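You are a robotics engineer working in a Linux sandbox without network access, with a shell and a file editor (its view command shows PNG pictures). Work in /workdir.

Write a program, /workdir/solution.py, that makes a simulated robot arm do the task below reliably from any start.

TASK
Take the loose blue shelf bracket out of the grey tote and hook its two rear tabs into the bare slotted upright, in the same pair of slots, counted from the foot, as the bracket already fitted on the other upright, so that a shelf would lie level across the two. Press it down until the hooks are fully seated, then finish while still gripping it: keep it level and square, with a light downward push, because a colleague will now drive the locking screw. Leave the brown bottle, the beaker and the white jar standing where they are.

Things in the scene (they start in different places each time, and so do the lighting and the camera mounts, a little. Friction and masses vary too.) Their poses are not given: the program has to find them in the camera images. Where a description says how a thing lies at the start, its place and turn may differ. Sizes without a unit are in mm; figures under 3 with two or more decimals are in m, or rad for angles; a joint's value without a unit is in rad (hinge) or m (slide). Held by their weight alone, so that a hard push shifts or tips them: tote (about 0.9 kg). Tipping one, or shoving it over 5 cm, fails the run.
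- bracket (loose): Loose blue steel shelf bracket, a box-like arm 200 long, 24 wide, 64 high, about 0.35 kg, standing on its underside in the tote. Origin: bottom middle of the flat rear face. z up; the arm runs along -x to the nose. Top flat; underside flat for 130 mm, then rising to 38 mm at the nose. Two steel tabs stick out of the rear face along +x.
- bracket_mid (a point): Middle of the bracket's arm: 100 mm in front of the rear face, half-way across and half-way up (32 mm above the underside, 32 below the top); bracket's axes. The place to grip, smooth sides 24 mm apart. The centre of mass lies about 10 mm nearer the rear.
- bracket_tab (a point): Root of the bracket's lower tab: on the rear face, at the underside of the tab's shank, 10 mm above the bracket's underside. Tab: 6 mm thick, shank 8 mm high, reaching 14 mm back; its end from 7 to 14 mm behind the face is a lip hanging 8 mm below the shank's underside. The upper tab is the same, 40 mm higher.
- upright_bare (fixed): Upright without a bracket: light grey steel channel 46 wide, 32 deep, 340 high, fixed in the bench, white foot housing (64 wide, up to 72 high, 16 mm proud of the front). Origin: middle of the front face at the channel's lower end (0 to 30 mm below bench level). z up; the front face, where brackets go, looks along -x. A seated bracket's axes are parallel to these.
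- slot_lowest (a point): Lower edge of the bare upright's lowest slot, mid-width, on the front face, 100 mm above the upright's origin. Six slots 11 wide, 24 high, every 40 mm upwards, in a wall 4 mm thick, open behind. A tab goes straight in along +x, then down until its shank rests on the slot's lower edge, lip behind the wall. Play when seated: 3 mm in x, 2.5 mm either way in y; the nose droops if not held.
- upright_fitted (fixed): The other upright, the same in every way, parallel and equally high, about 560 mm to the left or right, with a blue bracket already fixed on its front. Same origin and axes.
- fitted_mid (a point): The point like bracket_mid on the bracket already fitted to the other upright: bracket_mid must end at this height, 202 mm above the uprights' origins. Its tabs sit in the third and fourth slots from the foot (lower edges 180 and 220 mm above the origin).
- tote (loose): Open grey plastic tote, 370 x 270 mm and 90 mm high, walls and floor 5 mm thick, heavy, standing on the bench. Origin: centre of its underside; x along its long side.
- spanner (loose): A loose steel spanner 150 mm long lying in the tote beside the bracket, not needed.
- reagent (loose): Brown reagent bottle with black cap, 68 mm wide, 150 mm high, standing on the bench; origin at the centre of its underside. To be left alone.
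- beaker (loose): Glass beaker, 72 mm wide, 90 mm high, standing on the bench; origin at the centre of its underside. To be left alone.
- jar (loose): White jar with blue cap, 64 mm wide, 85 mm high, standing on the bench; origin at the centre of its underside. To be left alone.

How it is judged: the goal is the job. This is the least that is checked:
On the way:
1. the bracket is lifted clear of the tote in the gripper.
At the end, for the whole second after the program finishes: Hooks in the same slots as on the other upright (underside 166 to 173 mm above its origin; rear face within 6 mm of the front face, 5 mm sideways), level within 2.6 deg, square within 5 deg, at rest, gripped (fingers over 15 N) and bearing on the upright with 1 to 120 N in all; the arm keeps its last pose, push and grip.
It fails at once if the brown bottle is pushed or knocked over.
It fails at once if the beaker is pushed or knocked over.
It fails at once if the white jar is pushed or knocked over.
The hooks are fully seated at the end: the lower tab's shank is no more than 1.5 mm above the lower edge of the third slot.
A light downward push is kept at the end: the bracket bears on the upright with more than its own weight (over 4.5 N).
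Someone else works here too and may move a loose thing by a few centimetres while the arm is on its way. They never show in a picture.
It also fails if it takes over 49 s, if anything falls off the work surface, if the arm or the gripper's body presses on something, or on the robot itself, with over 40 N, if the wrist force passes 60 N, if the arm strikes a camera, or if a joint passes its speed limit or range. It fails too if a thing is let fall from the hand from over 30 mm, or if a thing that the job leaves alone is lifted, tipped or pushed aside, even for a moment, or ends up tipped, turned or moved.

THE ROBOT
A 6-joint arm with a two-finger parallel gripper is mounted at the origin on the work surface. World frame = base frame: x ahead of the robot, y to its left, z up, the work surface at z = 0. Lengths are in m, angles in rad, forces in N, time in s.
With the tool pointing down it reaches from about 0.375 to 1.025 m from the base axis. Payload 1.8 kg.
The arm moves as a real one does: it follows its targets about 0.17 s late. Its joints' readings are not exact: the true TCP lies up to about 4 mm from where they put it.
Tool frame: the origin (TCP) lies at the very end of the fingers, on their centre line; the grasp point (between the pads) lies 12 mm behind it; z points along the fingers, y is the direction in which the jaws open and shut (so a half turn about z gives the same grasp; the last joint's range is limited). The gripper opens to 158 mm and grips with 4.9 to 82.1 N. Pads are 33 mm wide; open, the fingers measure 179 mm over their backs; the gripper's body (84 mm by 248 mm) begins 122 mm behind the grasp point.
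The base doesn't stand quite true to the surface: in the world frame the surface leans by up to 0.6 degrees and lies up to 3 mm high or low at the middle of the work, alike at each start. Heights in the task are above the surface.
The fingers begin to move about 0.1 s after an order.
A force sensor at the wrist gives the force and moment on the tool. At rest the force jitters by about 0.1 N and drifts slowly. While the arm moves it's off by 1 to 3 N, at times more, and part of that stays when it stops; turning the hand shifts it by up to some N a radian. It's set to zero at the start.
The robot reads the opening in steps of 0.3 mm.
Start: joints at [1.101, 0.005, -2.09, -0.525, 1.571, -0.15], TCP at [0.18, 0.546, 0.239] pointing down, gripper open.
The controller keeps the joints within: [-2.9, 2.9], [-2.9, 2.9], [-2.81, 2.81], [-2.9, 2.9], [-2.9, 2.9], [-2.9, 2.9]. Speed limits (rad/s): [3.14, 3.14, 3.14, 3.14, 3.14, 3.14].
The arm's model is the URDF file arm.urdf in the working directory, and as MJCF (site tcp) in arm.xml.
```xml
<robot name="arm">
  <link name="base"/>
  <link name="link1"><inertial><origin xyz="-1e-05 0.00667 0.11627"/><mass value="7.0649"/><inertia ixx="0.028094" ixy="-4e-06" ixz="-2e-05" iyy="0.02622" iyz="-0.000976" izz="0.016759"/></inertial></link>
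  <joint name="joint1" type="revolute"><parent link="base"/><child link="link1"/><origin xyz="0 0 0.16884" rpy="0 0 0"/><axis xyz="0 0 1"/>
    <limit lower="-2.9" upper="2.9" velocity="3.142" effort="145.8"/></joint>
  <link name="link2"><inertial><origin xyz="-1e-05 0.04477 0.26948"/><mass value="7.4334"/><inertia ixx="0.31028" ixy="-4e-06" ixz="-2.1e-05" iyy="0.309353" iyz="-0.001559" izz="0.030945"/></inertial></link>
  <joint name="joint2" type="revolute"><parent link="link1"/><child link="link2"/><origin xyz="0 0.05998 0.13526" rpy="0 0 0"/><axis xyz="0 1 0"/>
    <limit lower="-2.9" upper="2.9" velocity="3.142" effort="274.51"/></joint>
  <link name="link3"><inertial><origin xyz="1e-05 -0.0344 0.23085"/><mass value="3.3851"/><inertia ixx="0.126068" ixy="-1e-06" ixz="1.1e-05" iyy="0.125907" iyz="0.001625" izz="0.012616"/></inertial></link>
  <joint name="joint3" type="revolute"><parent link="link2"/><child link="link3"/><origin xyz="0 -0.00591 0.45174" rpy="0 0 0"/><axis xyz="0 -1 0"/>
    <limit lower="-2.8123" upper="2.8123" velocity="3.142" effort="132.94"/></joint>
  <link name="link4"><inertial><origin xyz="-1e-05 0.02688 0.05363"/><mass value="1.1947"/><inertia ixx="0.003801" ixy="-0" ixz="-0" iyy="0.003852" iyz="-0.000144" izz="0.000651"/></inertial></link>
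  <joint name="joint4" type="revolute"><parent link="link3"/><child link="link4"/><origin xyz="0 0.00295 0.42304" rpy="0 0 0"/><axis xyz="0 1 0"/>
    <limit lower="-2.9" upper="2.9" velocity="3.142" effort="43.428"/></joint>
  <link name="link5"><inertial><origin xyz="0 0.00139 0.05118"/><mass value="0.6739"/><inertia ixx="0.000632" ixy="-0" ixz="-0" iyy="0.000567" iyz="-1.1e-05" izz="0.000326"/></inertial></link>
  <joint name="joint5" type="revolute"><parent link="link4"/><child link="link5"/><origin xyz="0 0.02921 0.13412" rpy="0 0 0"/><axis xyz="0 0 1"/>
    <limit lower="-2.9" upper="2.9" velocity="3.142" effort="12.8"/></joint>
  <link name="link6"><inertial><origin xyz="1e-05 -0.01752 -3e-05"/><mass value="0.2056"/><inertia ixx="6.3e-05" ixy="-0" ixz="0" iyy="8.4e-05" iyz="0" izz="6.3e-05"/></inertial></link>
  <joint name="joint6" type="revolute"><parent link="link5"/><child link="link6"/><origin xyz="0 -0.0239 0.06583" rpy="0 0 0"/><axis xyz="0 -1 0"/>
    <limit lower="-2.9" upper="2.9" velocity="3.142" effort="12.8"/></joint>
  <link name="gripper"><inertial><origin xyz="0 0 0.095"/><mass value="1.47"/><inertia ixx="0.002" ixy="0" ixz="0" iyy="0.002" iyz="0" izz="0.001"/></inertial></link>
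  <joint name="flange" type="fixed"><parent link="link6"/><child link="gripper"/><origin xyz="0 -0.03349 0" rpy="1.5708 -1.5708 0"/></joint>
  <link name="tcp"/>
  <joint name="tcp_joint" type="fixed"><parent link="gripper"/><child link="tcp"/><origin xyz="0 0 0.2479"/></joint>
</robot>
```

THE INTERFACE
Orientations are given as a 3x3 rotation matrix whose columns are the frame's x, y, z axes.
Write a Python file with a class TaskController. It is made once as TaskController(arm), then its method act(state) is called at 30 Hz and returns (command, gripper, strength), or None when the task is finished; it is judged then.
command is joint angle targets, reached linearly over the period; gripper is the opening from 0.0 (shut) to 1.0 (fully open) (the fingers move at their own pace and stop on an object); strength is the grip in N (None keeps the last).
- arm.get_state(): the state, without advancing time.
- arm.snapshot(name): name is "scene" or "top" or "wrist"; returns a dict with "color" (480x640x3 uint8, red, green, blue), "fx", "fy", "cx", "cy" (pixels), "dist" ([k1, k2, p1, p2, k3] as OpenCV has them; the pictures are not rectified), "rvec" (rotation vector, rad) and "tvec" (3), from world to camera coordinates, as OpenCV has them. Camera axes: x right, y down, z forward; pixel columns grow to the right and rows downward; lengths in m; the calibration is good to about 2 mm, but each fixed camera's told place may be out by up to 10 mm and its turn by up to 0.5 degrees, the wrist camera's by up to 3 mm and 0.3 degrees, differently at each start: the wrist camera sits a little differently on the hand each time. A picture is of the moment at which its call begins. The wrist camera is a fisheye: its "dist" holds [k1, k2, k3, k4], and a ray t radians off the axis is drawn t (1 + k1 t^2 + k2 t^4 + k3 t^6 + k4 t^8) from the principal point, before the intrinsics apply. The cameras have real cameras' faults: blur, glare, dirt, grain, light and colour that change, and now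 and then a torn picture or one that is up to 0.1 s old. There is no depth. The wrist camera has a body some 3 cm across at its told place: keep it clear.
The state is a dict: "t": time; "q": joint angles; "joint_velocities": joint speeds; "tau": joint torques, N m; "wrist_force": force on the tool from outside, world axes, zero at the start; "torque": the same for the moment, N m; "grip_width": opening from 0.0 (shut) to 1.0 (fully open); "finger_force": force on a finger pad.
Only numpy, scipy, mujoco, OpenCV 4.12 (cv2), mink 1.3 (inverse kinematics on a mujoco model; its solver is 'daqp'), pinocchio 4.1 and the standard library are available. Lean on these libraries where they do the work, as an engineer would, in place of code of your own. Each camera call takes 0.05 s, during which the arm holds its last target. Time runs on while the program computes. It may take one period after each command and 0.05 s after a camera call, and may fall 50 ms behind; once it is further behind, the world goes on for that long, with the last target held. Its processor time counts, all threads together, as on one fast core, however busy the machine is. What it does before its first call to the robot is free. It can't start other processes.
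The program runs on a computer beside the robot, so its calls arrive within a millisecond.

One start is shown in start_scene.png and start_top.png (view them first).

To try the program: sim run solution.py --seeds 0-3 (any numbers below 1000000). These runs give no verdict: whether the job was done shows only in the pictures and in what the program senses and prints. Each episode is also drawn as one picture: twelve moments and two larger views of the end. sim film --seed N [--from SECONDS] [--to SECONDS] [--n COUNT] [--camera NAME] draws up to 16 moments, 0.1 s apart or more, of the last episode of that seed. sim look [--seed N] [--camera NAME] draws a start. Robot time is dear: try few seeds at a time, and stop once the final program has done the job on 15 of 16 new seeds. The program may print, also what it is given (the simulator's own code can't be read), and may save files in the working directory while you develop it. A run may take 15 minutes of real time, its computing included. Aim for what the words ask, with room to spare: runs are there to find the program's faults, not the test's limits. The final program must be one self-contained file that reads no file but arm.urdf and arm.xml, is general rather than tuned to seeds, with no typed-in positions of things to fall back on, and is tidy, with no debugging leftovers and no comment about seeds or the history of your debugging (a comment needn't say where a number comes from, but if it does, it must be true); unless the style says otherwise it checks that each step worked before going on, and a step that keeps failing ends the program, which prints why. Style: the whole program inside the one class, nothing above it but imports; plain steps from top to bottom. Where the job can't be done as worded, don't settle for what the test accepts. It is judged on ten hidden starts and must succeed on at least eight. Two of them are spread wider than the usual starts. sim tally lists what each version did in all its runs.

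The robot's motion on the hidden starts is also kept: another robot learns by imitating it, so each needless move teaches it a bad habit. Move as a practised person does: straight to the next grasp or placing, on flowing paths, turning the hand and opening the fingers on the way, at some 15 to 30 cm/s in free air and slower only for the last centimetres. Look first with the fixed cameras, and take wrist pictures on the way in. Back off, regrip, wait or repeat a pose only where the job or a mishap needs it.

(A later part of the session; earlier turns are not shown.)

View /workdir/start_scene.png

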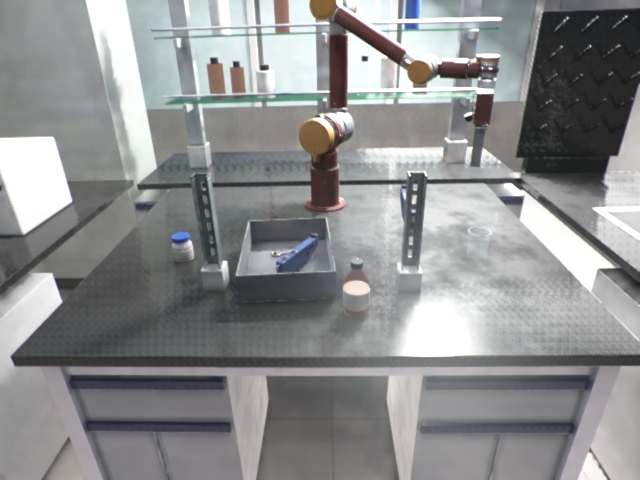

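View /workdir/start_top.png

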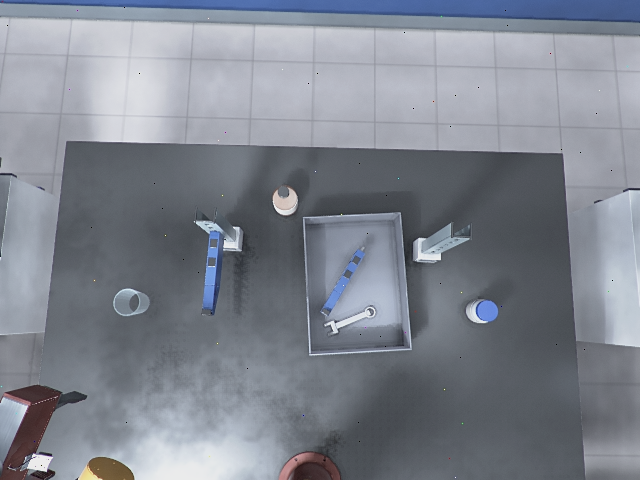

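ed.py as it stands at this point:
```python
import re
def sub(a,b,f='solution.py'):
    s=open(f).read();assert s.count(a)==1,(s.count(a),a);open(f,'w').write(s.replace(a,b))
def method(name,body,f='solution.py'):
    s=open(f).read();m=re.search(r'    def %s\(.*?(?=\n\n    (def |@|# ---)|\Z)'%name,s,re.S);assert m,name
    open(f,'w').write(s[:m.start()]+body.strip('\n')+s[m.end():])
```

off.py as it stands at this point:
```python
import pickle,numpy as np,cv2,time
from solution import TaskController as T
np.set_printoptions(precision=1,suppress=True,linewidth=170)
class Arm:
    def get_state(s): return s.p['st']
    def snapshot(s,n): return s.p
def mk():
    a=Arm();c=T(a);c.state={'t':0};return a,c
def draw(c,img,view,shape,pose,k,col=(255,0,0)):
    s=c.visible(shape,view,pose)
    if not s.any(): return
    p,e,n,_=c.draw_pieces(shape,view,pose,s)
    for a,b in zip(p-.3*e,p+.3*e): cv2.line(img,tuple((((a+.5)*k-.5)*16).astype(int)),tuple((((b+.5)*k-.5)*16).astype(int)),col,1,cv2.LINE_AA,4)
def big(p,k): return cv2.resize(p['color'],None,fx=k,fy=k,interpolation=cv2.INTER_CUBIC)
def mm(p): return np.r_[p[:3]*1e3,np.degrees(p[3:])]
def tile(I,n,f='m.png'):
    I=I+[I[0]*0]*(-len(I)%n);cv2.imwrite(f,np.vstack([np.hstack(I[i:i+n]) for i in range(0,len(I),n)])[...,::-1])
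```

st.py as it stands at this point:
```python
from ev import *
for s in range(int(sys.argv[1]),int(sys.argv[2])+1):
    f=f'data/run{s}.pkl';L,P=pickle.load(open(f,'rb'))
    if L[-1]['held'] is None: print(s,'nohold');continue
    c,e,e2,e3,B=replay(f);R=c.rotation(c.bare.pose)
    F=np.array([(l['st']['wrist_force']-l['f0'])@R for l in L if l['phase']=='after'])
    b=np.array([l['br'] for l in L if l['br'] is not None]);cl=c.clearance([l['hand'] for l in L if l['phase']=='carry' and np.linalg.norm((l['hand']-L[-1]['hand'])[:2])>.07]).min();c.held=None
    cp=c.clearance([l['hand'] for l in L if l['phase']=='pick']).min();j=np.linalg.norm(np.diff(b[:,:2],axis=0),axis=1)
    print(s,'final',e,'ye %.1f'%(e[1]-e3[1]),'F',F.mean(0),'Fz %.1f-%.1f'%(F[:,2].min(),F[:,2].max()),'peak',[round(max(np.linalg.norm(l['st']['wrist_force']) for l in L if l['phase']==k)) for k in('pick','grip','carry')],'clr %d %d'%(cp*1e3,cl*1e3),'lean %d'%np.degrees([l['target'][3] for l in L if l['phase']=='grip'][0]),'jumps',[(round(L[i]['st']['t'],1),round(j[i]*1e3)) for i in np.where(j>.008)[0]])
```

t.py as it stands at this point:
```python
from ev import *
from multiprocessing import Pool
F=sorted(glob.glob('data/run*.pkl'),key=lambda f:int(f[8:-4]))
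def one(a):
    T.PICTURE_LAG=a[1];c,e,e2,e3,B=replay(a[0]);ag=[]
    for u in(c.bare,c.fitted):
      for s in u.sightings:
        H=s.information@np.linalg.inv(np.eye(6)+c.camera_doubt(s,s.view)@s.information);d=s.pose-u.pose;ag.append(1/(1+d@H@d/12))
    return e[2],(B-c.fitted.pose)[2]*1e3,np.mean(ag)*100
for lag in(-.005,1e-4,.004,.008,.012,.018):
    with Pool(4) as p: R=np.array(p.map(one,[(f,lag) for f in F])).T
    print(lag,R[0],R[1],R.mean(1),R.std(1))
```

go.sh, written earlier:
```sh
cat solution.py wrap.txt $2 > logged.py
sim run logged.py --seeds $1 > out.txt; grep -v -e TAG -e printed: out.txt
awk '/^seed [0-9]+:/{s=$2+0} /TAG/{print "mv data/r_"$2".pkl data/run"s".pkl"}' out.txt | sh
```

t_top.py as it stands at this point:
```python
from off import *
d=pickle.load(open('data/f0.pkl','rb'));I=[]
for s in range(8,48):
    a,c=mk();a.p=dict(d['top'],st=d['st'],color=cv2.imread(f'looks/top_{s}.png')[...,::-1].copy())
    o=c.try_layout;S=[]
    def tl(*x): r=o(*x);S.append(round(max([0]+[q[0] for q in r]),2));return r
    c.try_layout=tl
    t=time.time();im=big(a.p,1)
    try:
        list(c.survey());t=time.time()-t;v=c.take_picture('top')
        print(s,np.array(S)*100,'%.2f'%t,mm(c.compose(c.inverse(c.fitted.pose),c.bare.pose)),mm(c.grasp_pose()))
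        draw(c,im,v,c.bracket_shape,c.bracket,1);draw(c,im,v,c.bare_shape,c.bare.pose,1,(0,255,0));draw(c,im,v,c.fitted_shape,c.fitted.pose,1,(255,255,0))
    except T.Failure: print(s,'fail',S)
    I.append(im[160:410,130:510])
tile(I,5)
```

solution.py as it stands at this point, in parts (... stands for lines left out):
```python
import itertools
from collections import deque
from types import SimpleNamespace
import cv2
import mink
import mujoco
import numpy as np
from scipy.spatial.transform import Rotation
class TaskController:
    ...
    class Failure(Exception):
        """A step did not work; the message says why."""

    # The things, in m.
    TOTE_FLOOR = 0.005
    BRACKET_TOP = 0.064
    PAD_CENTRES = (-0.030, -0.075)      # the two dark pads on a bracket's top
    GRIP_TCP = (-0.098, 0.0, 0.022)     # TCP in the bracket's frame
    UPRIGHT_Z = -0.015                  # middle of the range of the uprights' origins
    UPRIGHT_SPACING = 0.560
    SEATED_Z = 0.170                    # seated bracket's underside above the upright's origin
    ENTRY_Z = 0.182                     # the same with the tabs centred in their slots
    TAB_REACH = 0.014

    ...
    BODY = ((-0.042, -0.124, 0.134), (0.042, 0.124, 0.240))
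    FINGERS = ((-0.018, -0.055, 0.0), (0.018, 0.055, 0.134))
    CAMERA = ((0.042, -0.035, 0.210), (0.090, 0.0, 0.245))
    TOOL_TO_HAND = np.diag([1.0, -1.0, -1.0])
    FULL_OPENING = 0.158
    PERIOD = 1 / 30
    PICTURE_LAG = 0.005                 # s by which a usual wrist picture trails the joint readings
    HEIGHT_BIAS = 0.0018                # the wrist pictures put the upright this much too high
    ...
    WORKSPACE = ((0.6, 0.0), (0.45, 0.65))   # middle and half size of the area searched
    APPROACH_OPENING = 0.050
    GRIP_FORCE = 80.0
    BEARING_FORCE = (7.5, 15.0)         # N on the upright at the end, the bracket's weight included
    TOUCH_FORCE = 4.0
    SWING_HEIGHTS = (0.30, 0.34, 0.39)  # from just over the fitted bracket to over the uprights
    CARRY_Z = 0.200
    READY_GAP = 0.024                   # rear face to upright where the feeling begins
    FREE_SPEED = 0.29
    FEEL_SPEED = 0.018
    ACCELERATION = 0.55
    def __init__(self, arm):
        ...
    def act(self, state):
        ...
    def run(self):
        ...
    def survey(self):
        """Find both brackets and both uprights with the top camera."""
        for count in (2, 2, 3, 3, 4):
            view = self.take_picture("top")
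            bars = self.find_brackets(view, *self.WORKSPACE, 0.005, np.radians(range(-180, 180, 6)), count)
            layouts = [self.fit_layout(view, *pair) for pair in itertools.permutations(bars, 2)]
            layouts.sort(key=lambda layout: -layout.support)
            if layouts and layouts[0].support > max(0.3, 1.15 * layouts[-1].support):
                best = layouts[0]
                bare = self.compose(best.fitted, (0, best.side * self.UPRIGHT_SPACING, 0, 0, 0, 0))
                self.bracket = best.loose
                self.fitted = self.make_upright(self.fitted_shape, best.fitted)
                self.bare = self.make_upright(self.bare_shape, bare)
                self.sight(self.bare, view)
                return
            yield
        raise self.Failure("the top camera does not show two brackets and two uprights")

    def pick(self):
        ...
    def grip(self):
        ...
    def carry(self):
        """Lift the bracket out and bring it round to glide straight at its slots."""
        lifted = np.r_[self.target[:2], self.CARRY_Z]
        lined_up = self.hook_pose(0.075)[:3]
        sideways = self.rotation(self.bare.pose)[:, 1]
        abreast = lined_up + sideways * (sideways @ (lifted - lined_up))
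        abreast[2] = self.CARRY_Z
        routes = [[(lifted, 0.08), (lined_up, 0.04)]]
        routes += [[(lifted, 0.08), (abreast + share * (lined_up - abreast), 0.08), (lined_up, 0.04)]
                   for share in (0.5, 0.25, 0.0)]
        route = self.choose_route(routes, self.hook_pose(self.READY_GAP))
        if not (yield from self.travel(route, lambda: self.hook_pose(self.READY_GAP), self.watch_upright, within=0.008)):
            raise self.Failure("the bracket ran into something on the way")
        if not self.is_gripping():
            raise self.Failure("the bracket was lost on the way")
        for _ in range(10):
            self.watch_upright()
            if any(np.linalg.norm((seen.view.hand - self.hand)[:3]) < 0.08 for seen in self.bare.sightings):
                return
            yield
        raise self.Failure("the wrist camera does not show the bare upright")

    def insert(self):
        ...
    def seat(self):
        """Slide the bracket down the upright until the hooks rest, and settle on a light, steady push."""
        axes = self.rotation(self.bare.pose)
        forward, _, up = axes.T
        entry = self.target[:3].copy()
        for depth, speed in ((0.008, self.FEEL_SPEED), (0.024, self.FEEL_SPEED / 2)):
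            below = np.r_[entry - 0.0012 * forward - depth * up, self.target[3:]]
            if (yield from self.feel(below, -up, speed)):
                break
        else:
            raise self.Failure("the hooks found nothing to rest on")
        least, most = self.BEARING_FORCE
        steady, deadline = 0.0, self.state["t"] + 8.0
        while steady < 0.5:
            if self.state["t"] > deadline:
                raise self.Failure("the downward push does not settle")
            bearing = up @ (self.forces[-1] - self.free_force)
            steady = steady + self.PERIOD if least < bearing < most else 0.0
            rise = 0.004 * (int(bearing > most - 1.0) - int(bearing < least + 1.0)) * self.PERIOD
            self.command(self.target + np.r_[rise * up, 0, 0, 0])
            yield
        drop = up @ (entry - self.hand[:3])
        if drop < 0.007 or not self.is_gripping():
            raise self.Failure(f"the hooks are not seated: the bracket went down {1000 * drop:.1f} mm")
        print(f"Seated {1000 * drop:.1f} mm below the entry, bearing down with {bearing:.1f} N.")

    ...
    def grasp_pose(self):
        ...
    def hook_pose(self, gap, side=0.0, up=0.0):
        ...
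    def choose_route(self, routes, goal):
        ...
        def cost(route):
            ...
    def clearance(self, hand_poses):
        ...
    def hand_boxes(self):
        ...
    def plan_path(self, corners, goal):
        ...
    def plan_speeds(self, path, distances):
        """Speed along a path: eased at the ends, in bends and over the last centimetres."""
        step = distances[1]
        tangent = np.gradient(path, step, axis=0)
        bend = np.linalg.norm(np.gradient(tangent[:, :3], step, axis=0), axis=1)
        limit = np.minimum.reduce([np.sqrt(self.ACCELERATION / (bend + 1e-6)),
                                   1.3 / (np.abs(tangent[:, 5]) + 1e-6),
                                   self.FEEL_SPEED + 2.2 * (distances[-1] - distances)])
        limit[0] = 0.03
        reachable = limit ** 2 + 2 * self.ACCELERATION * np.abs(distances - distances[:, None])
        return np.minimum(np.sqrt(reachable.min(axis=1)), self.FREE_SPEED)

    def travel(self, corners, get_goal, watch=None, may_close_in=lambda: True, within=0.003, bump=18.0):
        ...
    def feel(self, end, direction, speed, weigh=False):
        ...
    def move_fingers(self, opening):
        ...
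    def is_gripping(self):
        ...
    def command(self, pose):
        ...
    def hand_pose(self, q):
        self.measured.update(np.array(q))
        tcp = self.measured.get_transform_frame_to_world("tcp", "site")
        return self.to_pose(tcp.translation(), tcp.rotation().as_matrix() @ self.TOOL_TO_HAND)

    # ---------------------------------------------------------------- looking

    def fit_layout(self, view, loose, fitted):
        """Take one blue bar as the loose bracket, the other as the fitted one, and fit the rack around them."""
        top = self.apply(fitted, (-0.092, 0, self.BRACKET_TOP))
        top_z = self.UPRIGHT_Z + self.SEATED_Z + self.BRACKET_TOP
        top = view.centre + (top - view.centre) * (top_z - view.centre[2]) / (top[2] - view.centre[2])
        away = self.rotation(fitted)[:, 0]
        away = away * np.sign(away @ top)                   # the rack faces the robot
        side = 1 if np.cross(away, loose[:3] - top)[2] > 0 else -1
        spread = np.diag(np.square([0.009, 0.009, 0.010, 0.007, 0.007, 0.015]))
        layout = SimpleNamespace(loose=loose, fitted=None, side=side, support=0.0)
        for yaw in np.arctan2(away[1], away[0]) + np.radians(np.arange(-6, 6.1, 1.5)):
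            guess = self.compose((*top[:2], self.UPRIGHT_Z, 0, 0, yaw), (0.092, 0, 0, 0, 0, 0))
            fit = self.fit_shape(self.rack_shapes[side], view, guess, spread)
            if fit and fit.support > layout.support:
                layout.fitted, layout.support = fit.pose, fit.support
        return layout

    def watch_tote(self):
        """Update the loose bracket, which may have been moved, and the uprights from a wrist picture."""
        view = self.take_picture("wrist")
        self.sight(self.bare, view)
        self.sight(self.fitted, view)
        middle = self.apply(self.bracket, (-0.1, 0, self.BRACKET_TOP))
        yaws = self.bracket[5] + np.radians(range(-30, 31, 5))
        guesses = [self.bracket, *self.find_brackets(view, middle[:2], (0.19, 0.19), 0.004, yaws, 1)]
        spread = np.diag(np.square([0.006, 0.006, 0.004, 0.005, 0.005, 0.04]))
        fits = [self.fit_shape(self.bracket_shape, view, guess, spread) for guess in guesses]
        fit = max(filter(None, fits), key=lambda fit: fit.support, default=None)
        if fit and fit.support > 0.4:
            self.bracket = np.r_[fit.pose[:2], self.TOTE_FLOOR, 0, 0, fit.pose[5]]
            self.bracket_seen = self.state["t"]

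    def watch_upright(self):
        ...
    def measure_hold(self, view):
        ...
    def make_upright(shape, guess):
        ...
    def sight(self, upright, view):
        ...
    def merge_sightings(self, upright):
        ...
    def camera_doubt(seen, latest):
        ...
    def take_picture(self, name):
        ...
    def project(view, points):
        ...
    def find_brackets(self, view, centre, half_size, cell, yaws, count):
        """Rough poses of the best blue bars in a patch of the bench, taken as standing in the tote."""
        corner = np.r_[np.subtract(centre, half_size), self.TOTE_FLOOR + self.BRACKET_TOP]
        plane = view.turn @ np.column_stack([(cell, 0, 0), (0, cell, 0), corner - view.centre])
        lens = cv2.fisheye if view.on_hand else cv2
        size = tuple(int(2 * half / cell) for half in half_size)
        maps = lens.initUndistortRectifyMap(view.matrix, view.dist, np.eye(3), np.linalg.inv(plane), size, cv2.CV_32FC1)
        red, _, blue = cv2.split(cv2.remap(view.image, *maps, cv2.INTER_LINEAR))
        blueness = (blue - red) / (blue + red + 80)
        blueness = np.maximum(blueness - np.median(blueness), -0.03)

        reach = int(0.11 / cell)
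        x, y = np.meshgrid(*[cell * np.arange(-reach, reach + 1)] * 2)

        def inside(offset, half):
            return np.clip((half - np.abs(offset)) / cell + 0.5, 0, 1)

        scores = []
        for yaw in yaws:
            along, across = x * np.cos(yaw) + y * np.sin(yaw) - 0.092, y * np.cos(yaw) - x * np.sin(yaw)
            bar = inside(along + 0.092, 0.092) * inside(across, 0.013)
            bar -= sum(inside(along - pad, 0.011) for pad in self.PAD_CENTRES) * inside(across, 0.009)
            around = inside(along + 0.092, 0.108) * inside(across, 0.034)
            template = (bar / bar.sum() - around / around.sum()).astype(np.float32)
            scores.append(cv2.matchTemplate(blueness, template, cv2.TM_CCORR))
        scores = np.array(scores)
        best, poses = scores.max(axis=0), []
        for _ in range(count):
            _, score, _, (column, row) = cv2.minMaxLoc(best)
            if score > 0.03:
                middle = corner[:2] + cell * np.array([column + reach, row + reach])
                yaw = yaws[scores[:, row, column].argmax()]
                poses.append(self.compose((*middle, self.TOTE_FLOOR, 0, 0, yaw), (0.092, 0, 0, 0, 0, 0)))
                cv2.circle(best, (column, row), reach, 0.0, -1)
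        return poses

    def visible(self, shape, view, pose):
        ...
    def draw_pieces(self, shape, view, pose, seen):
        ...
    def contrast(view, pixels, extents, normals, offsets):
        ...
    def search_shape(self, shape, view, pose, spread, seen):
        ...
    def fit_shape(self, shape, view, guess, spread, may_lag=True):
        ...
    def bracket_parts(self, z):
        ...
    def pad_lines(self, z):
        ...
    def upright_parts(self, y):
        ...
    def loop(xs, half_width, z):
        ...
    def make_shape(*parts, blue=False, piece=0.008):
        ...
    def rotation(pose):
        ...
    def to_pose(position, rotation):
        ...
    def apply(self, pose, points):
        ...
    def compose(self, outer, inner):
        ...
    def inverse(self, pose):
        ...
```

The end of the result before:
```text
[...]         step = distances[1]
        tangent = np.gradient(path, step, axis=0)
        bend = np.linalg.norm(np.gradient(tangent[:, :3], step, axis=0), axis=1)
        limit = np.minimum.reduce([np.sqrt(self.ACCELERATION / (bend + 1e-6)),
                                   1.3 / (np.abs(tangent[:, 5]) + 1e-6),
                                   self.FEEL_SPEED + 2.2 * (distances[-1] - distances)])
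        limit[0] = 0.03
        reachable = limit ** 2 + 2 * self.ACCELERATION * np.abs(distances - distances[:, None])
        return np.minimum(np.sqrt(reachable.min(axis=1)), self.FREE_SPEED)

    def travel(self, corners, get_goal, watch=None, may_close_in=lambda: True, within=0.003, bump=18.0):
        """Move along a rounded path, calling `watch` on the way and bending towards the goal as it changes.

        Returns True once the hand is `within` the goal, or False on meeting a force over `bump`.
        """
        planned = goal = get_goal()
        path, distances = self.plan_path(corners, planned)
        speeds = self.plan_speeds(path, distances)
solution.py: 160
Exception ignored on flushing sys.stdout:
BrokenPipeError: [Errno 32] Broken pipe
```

```bash
cd /workdir; python3 - <<'E'
from ed import *
sub('''        if not (yield from self.travel(route, lambda: self.hook_pose(self.READY_GAP), self.watch_upright, within=0.008)):
''','''        arrived = yield from self.travel(route, lambda: self.hook_pose(self.READY_GAP), self.watch_upright,
                                         within=0.008, bump=28.0)
        if not arrived:
''')
sub('bump=18.0','bump=14.0');sub('FEEL_SPEED + 2.2 *','FEEL_SPEED + 1.8 *')
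sub('''        axes = self.rotation(self.bare.pose)
        forward, _, up = axes.T
''','''        forward, _, up = self.rotation(self.bare.pose).T
''')
sub('''from a wrist picture."""
        view = self.take_picture("wrist")
        self.sight(self.bare, view)
        self.sight(self.fitted''','''from a wrist picture."""
        if np.linalg.norm((self.hand - self.bracket)[:2]) > 0.55:
            return                                          # too far off to be worth a picture
        view = self.take_picture("wrist")
        self.sight(self.bare, view)
        self.sight(self.fitted''')
E
for s in $(seq 48 107); do f=$(sim look --seed $s --camera top | cut -d' ' -f2); cp $f looks/top_$s.png; done
cat > t_top.py <<'E'
from off import *
d=pickle.load(open('data/f0.pkl','rb'));I=[];R=[]
for s in range(8,108):
    a,c=mk();a.p=dict(d['top'],st=d['st'],color=cv2.imread(f'looks/top_{s}.png')[...,::-1].copy())
    o=c.fit_layout;S=[]
    def tl(*x): r=o(*x);S.append(round(r.support*100));return r
    c.fit_layout=tl;im=big(a.p,1)
    try:
        list(c.survey());v=c.take_picture('top');g=mm(c.grasp_pose());R.append(np.r_[g[[0,1,3,5]],mm(c.bare.pose)[[0,1,5]]])
        odd=len(S)>2 or max(S)<45 or abs(g[5])>50 or abs(g[3])>.1
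        if odd: print(s,S[:8],g,mm(c.bare.pose))
        draw(c,im,v,c.bracket_shape,c.bracket,1);draw(c,im,v,c.bare_shape,c.bare.pose,1,(0,255,0));draw(c,im,v,c.fitted_shape,c.fitted.pose,1,(255,255,0))
    except T.Failure: print(s,'fail',S);odd=1
    if odd: I.append(im[140:440,100:540])
print(np.min(R,0),np.max(R,0));tile(I,4)
E
python3 t_top.py
```

View /workdir/m.png

```text
11 [39, 25] [469. -30.  27.   0.   0.   0.] [496.9 189.3  -9.7   0.2   0.2  -6.8]
14 [26, 64] [594.3 116.9  27.    6.    0.  -18. ] [ 686.7 -295.2  -19.7    0.4   -1.4    4.2]
55 [44, 22] [574.  -44.4  27.    0.    0.   -6. ] [ 636.6 -267.4  -17.6   -0.1   -0.8   -3.7]
56 [31, 21] [524.    0.6  27.    0.    0.   -6. ] [639.9 280.6  -9.6  -0.1   0.1   4.9]
57 [42, 21] [ 556.  -155.5   27.     0.     0.   -48. ] [565.5 191.   -5.7  -0.2   0.1  -1.2]
76 [38, 43] [ 519.3 -401.9   27.     0.     0.    18. ] [ 433.1 -609.8  -15.     0.1   -0.   -10.5]
[ 414.  -401.9    0.   -48.   433.1 -609.8  -10.5] [625.1 161.2   6.   48.  760.2 380.4   8. ]
```

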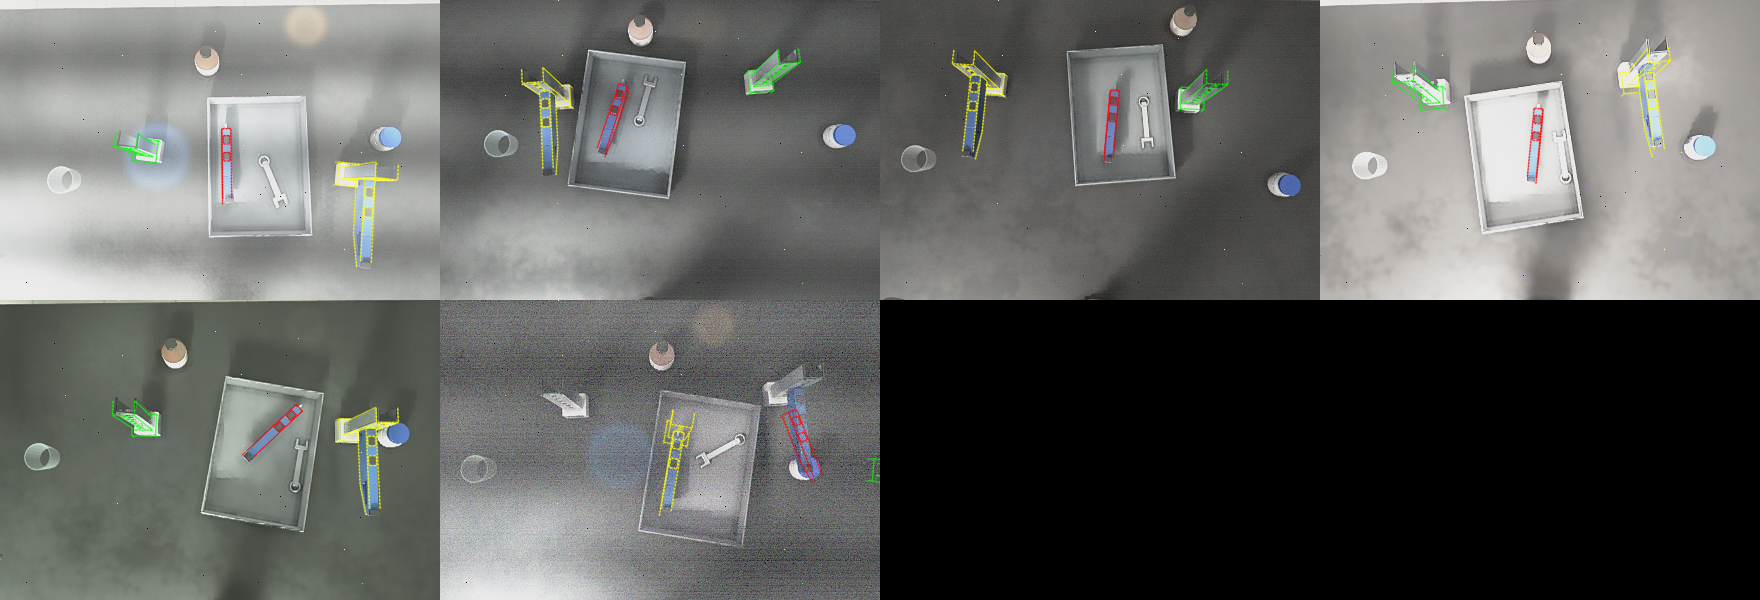

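```bash
cd /workdir; python3 - <<'E'
from ed import *
sub('''with the top camera."""
        for count in (2, 2, 3, 3, 4):
''','''with the top camera; search wider unless the answer is clear."""
        for attempt, count in enumerate((2, 2, 3, 3)):
            wide = attempt > 0
            least_support, least_lead = (0.33, 1.15) if wide else (0.45, 1.35)
''')
sub('self.fit_layout(view, *pair) for','self.fit_layout(view, *pair, wide) for');sub('max(0.3, 1.15 * layouts','max(least_support, least_lead * layouts')
sub('view, loose, fitted):','view, loose, fitted, wide):')
sub('''        for yaw in np.arctan2(away[1], away[0]) + np.radians(np.arange(-6, 6.1, 1.5)):
            guess = self.compose((*top[:2], self.UPRIGHT_Z, 0, 0, yaw), (0.092, 0, 0, 0, 0, 0))
''','''        turns, slides = (range(-8, 9), (-0.04, 0.0, 0.04)) if wide else (range(-4, 5), (0.0,))
        for turn, slide in itertools.product(turns, slides):
            yaw = np.arctan2(away[1], away[0]) + np.radians(1.5 * turn)
            guess = self.compose((*top[:2], self.UPRIGHT_Z, 0, 0, yaw), (0.092 + slide, 0, 0, 0, 0, 0))
''')
s=open('solution.py').read()
s=s.replace('''            along, across = x * np.cos(yaw) + y * np.sin(yaw) - 0.092, y''','''            along, across = x * np.cos(yaw) + y * np.sin(yaw), y''').replace('inside(along + 0.092,','inside(along,').replace('inside(along - pad,','inside(along - 0.092 - pad,').replace('0.092','self.HALF_BLUE')
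s=s.replace('''    GRIP_TCP =''','''    HALF_BLUE = 0.092                   # half the top's blue length, from the rear face to the dark nose
    GRIP_TCP =''')
open('solution.py','w').write(s)
E
sed -i 's/odd=len(S)>2 or max(S)<45/odd=len(S)>2/' t_top.py; python3 t_top.py; awk 'length>120{print FNR": "$0}' solution.py; sh go.sh 76;  sh go.sh 56; sh go.sh 11; for s in 76 56 11; do python3 st.py $s $s; done
```

View /workdir/m.png

```text
11 [39, 25, 53, 28] [469. -30.  27.   0.   0.   0.] [508.4 184.3 -27.5  -0.3  -0.5  -8. ]
14 [26, 64] [594.3 116.9  27.    6.    0.  -18. ] [ 686.7 -295.2  -19.7    0.4   -1.4    4.2]
55 [44, 22, 44, 23] [574.  -44.4  27.    0.    0.   -6. ] [ 636.6 -267.4  -17.6   -0.1   -0.8   -3.7]
56 [31, 21, 52, 21] [524.    0.6  27.    0.    0.   -6. ] [662.7 280.6 -20.5  -0.5  -0.7   4.3]
57 [42, 21, 63, 21] [ 556.  -155.5   27.     0.     0.   -48. ] [573.8 188.9 -16.5  -0.6  -0.2  -2.7]
65 [55, 43, 57, 44] [524.  -95.6  27.    0.    0.    6. ] [ 564.4 -284.6  -17.5   -0.1   -0.6   -6.4]
69 [57, 46, 57, 46] [529.1  28.8  27.    0.    0.   12. ] [619.7 305.2 -22.8  -0.7  -1.3   2.9]
76 [38, 43, 39, 45, 39, 55, 45, 60] [ 519.3 -401.9   27.     0.     0.    18. ] [ 666.6 -902.9  -11.3    0.3   -0.6    1.9]
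87 [55, 42, 55, 44] [574.1 -16.2  27.    0.    0.   12. ] [ 657.8 -265.5  -23.6    0.3   -0.6   -0.2]
[ 414.  -401.9    0.   -48.   456.4 -902.9   -9.5] [625.1 161.2   6.   48.  760.2 380.4   8. ]
seed 76: ran (19.71 s, 4.38 s of it while the program computed)
  peaks (forces smoothed over 0.04 s; joint_speed as a share of its limit): {'wrist_N': 20.45, 'joint_speed': 0.34}
    Seated 11.3 mm below the entry, bearing down with 12.7 N.
    end t=17.2
seed 76 drawn, picture: /workdir/pics/film_27_76.png
1 run
seed 56: ran (14.68 s, 0.22 s of it while the program computed)
  peaks (forces smoothed over 0.04 s; joint_speed as a share of its limit): {'wrist_N': 13.65, 'joint_speed': 0.27}
    Seated 10.9 mm below the entry, bearing down with 8.3 N.
    end t=12.2
seed 56 drawn, picture: /workdir/pics/film_28_56.png
1 run
seed 11: ran (14.65 s, 0.22 s of it while the program computed)
  peaks (forces smoothed over 0.04 s; joint_speed as a share of its limit): {'wrist_N': 15.73, 'joint_speed': 0.31}
    Seated 10.1 mm below the entry, bearing down with 9.1 N.
    end t=12.2
seed 11 drawn, picture: /workdir/pics/film_29_11.png
1 run
56 final [ -0.1  -0.8 169.4  -0.   -0.2  -0.1] ye -0.1 F [-11.   -2.   11.7] Fz 8.3-12.3 peak [5, 4, 8] clr 50 50 lean 0 jumps []
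11 final [ -0.9   1.7 170.    0.3   0.1  -0. ] ye -0.5 F [-14.5  -1.9   9.2] Fz 9.0-9.4 peak [4, 3, 7] clr 50 49 lean 0 jumps [(1.6, 11), (1.9, 8)]
Traceback (most recent call last):
  File "/workdir/st.py", line 5, in <module>
    c,e,e2,e3,B=replay(f);R=c.rotation(c.bare.pose)
                ~~~~~~^^^
  File "/workdir/ev.py", line 13, in replay
    return c,mm(c.compose(c.inverse(c.bare.pose),B)),mm(c.compose(c.inverse(c.fitted.pose),B)),mm(c.compose(c.inverse(f2.pose),B)),B
                                                                                                                      ^^^^^^^
AttributeError: 'NoneType' object has no attribute 'pose'
```

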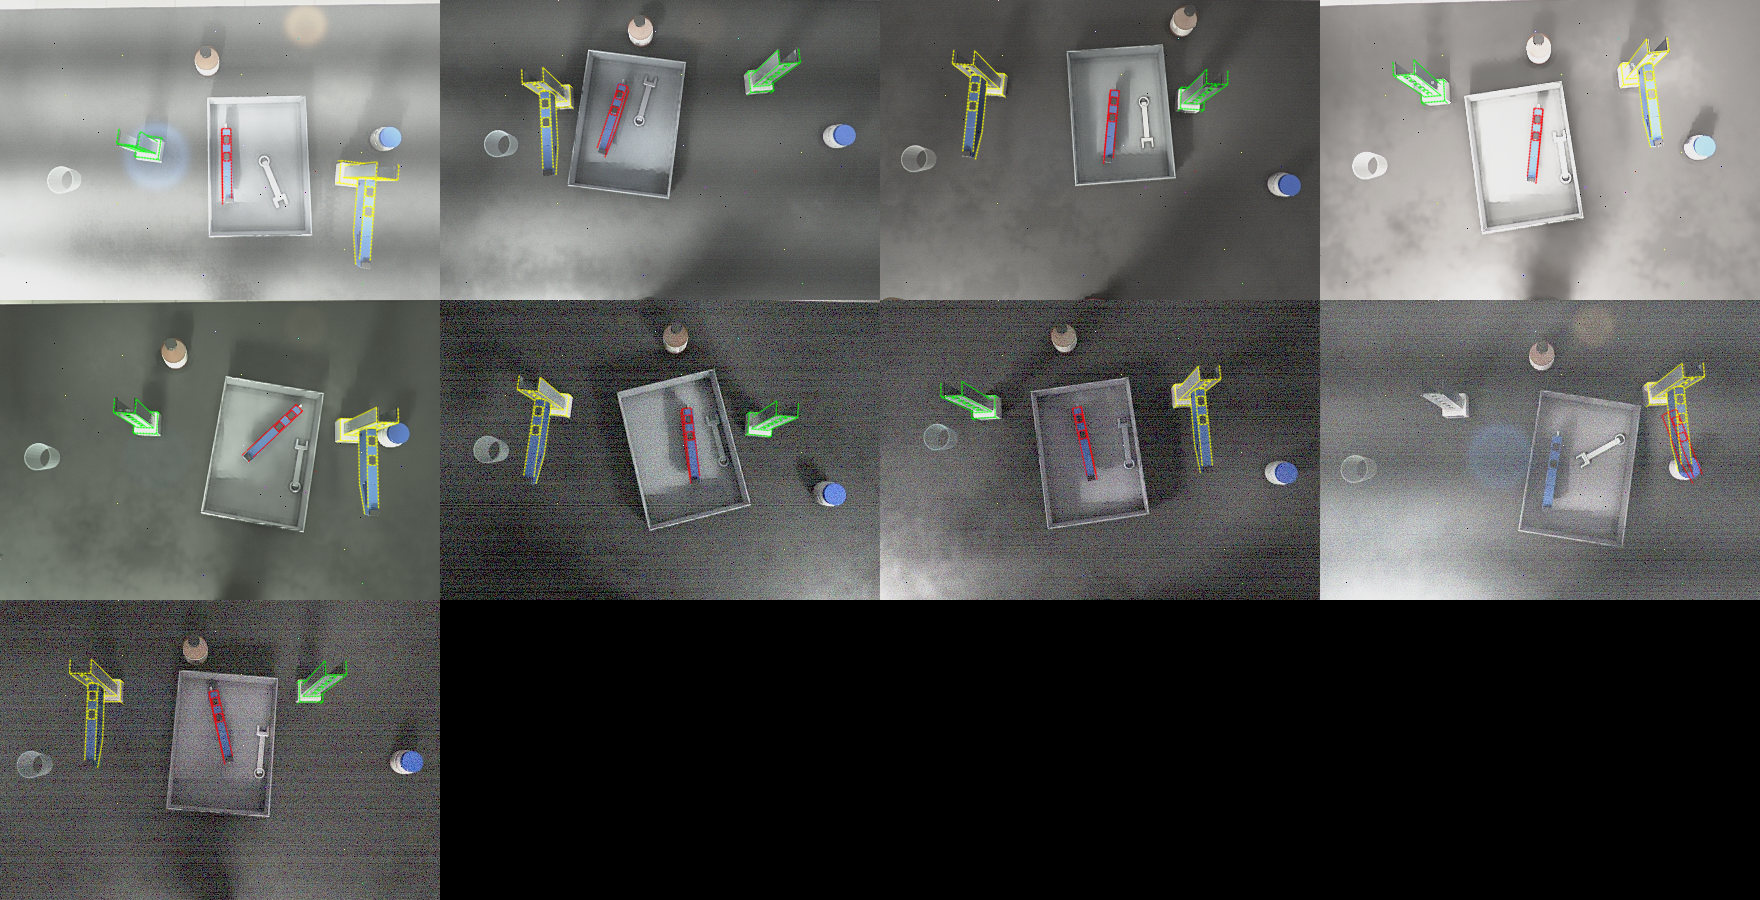

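```bash
cd /workdir; python3 - <<'E'
from ed import *
sub('''        blueness = np.maximum(blueness - np.median(blueness), -0.03)
''','''        blueness = np.maximum(blueness - np.median(blueness), -0.03)
        if not view.on_hand:                                # take out broad patches: the jar's cap, lens flare
            disc = cv2.getStructuringElement(cv2.MORPH_ELLIPSE, (round(0.055 / cell),) * 2)
            blueness -= cv2.morphologyEx(cv2.medianBlur(blueness, 3), cv2.MORPH_OPEN, disc)
''')
sub('(0.45, 1.35)','(0.45, 1.2)')
sub('''        side = 1 if np.cross(away, loose[:3] - top)[2] > 0 else -1
''','''        beside = np.cross(away, loose[:3] - top)[2]
        side = 1 if beside > 0 else -1
''')
sub('''        turns, slides =''','''        if not 0.08 < abs(beside) < self.UPRIGHT_SPACING:   # the tote stands between the uprights
            return layout
        turns, slides =''')
E
python3 t_top.py
```

View /workdir/m.png

```text
11 [39, 25, 53, 28] [469. -30.  27.   0.   0.   0.] [508.4 184.3 -27.5  -0.3  -0.5  -8. ]
14 [26, 64] [594.1 116.2  27.    6.    0.  -12. ] [ 686.7 -295.2  -19.7    0.4   -1.4    4.2]
31 [41, 39, 54, 40] [434.1 103.8  27.    0.    0.   12. ] [ 535.4 -188.1  -23.1    0.5    0.3   -2.8]
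55 [44, 22, 44, 23] [574.  -44.4  27.    0.    0.   -6. ] [ 636.6 -267.4  -17.6   -0.1   -0.8   -3.7]
56 [31, 21, 52, 21] [524.    0.6  27.    0.    0.   -6. ] [662.7 280.6 -20.5  -0.5  -0.7   4.3]
57 [42, 21, 63, 21] [ 556.  -155.5   27.     0.     0.   -48. ] [573.8 188.9 -16.5  -0.6  -0.2  -2.7]
[ 414.  -155.5    0.   -48.   456.4 -396.4   -9.5] [625.1 161.2   6.   48.  760.2 380.4   8. ]
```

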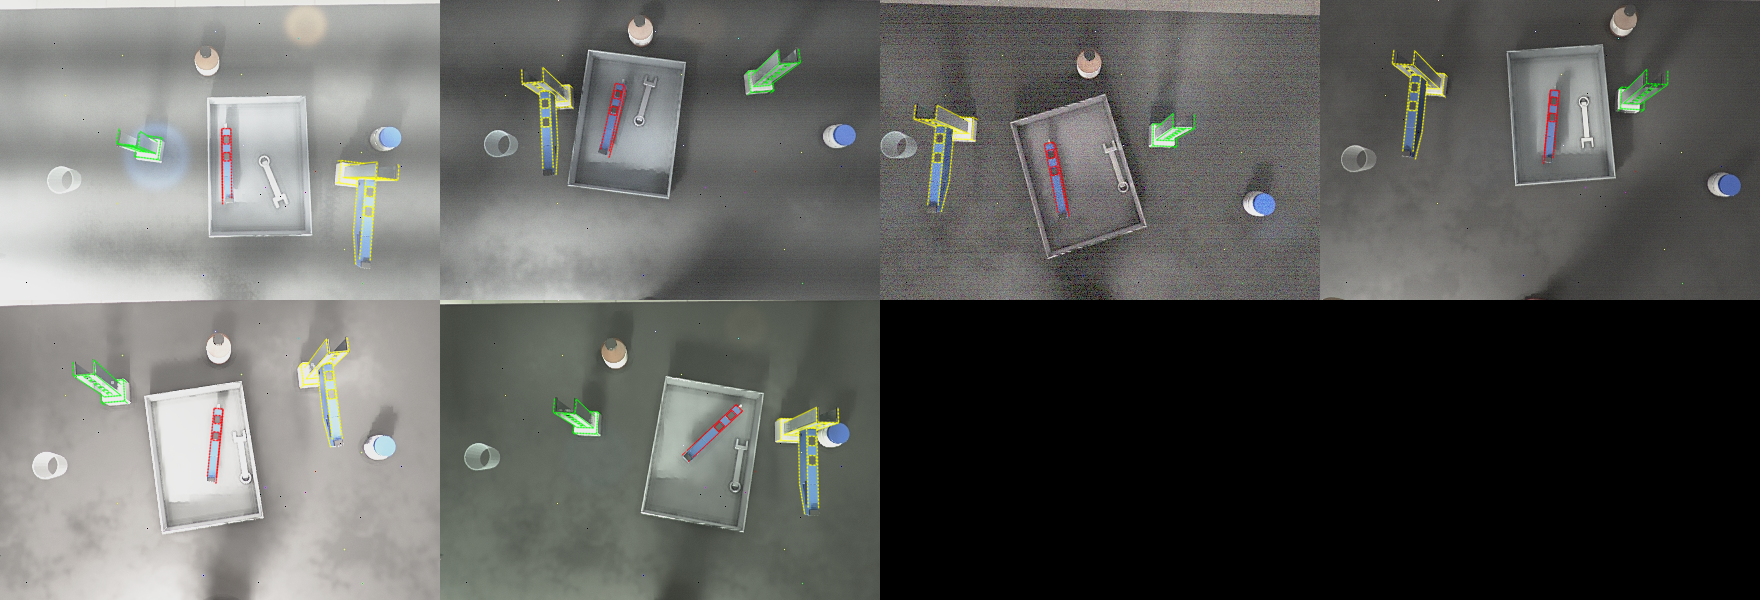

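```bash
cd /workdir; cat > t.py <<'E'
from off import *
d=pickle.load(open('data/f0.pkl','rb'));R=[]
for s in range(8,108):
    a,c=mk();a.p=dict(d['top'],st=d['st'],color=cv2.imread(f'looks/top_{s}.png')[...,::-1].copy());list(c.survey())
    c.commanded.update(d['st']['q']);c.target=c.hand_pose(d['st']['q']);r=[s]
    def travel(route,g,*x,**k):
        p,_=c.plan_path(route,g());Q=[]
        for h in p: c.command(h);Q.append(c.commanded.q.copy())
        r.extend([c.clearance(p[:-18] if c.held is not None else p).min()*1e3,np.abs(Q).max()*100,np.linalg.norm(p[:,:2],axis=1).min()*1e3,p[:,2].max()*1e3]);yield
    c.travel=travel;next(c.pick());c.held=np.array([.098,0,-.026,0,0,0]);next(c.carry());R.append(r)
R=np.array(R)
for k,sg in((1,1),(2,-1),(5,1),(6,-1)): print(R[np.argsort(sg*R[:,k])[:4]])
E
python3 t.py; sim run solution.py --seeds 500-507 | grep -v -e drawn -e printed
```

```text
[[ 14.   13.9 222.5 505.  300.   13.9 222.5 560.  196.8]
 [ 39.   24.5 255.7 439.4 300.   24.5 255.7 446.4 196. ]
 [ 60.   28.4 229.  477.9 300.   28.4 229.  558.3 195.2]
 [ 18.   29.  230.  426.2 300.   29.  241.8 455.1 197.9]]
[[ 67.   50.  263.3 351.2 300.   50.  263.3 428.6 193.8]
 [ 30.   50.  262.4 364.3 300.   50.  262.4 429.5 196.3]
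 [ 51.   47.2 260.5 421.5 300.   47.2 260.5 438.6 197.5]
 [ 81.   50.  260.1 427.7 300.   50.  260.1 441.6 196.5]]
[[ 14.   13.9 222.5 505.  300.   13.9 222.5 560.  196.8]
 [ 39.   24.5 255.7 439.4 300.   24.5 255.7 446.4 196. ]
 [ 60.   28.4 229.  477.9 300.   28.4 229.  558.3 195.2]
 [ 18.   29.  230.  426.2 300.   29.  241.8 455.1 197.9]]
[[ 67.   50.  263.3 351.2 300.   50.  263.3 428.6 193.8]
 [ 30.   50.  262.4 364.3 300.   50.  262.4 429.5 196.3]
 [ 89.   50.  259.7 415.5 300.   42.5 262.3 337.4 197. ]
 [ 11.   50.  253.3 403.8 300.   50.  260.6 351.2 195.6]]
seed 500: ran (15.96 s, 0.24 s of it while the program computed)
  peaks (forces smoothed over 0.04 s; joint_speed as a share of its limit): {'wrist_N': 18.63, 'joint_speed': 0.28}
    Seated 12.8 mm below the entry, bearing down with 13.0 N.
seed 501: ran (13.42 s, 0.23 s of it while the program computed)
  peaks (forces smoothed over 0.04 s; joint_speed as a share of its limit): {'wrist_N': 11.0, 'joint_speed': 0.28}
    Seated 10.6 mm below the entry, bearing down with 12.5 N.
seed 502: ran (18.04 s, 0.23 s of it while the program computed)
  peaks (forces smoothed over 0.04 s; joint_speed as a share of its limit): {'wrist_N': 11.9, 'joint_speed': 0.25}
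    The tabs met the wall; backing off to try beside that spot.
    The tabs met the wall; backing off to try beside that spot.
    Seated 13.6 mm below the entry, bearing down with 13.3 N.
seed 503: ran (14.26 s, 0.23 s of it while the program computed)
  peaks (forces smoothed over 0.04 s; joint_speed as a share of its limit): {'wrist_N': 14.03, 'joint_speed': 0.31}
    Seated 10.6 mm below the entry, bearing down with 11.6 N.
seed 504: ran (14.1 s, 0.22 s of it while the program computed)
  peaks (forces smoothed over 0.04 s; joint_speed as a share of its limit): {'wrist_N': 11.87, 'joint_speed': 0.34}
    Seated 11.6 mm below the entry, bearing down with 11.8 N.
seed 505: ran (13.88 s, 0.25 s of it while the program computed)
  peaks (forces smoothed over 0.04 s; joint_speed as a share of its limit): {'wrist_N': 10.85, 'joint_speed': 0.26}
    Seated 10.6 mm below the entry, bearing down with 12.8 N.
seed 506: ran (14.24 s, 0.23 s of it while the program computed)
  peaks (forces smoothed over 0.04 s; joint_speed as a share of its limit): {'wrist_N': 7.09, 'joint_speed': 0.3}
    Stopped: the hooks found nothing to rest on
seed 507: ran (13.82 s, 0.23 s of it while the program computed)
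  peaks (forces smoothed over 0.04 s; joint_speed as a share of its limit): {'wrist_N': 14.54, 'joint_speed': 0.26}
    Seated 13.6 mm below the entry, bearing down with 8.6 N.
8 run
```

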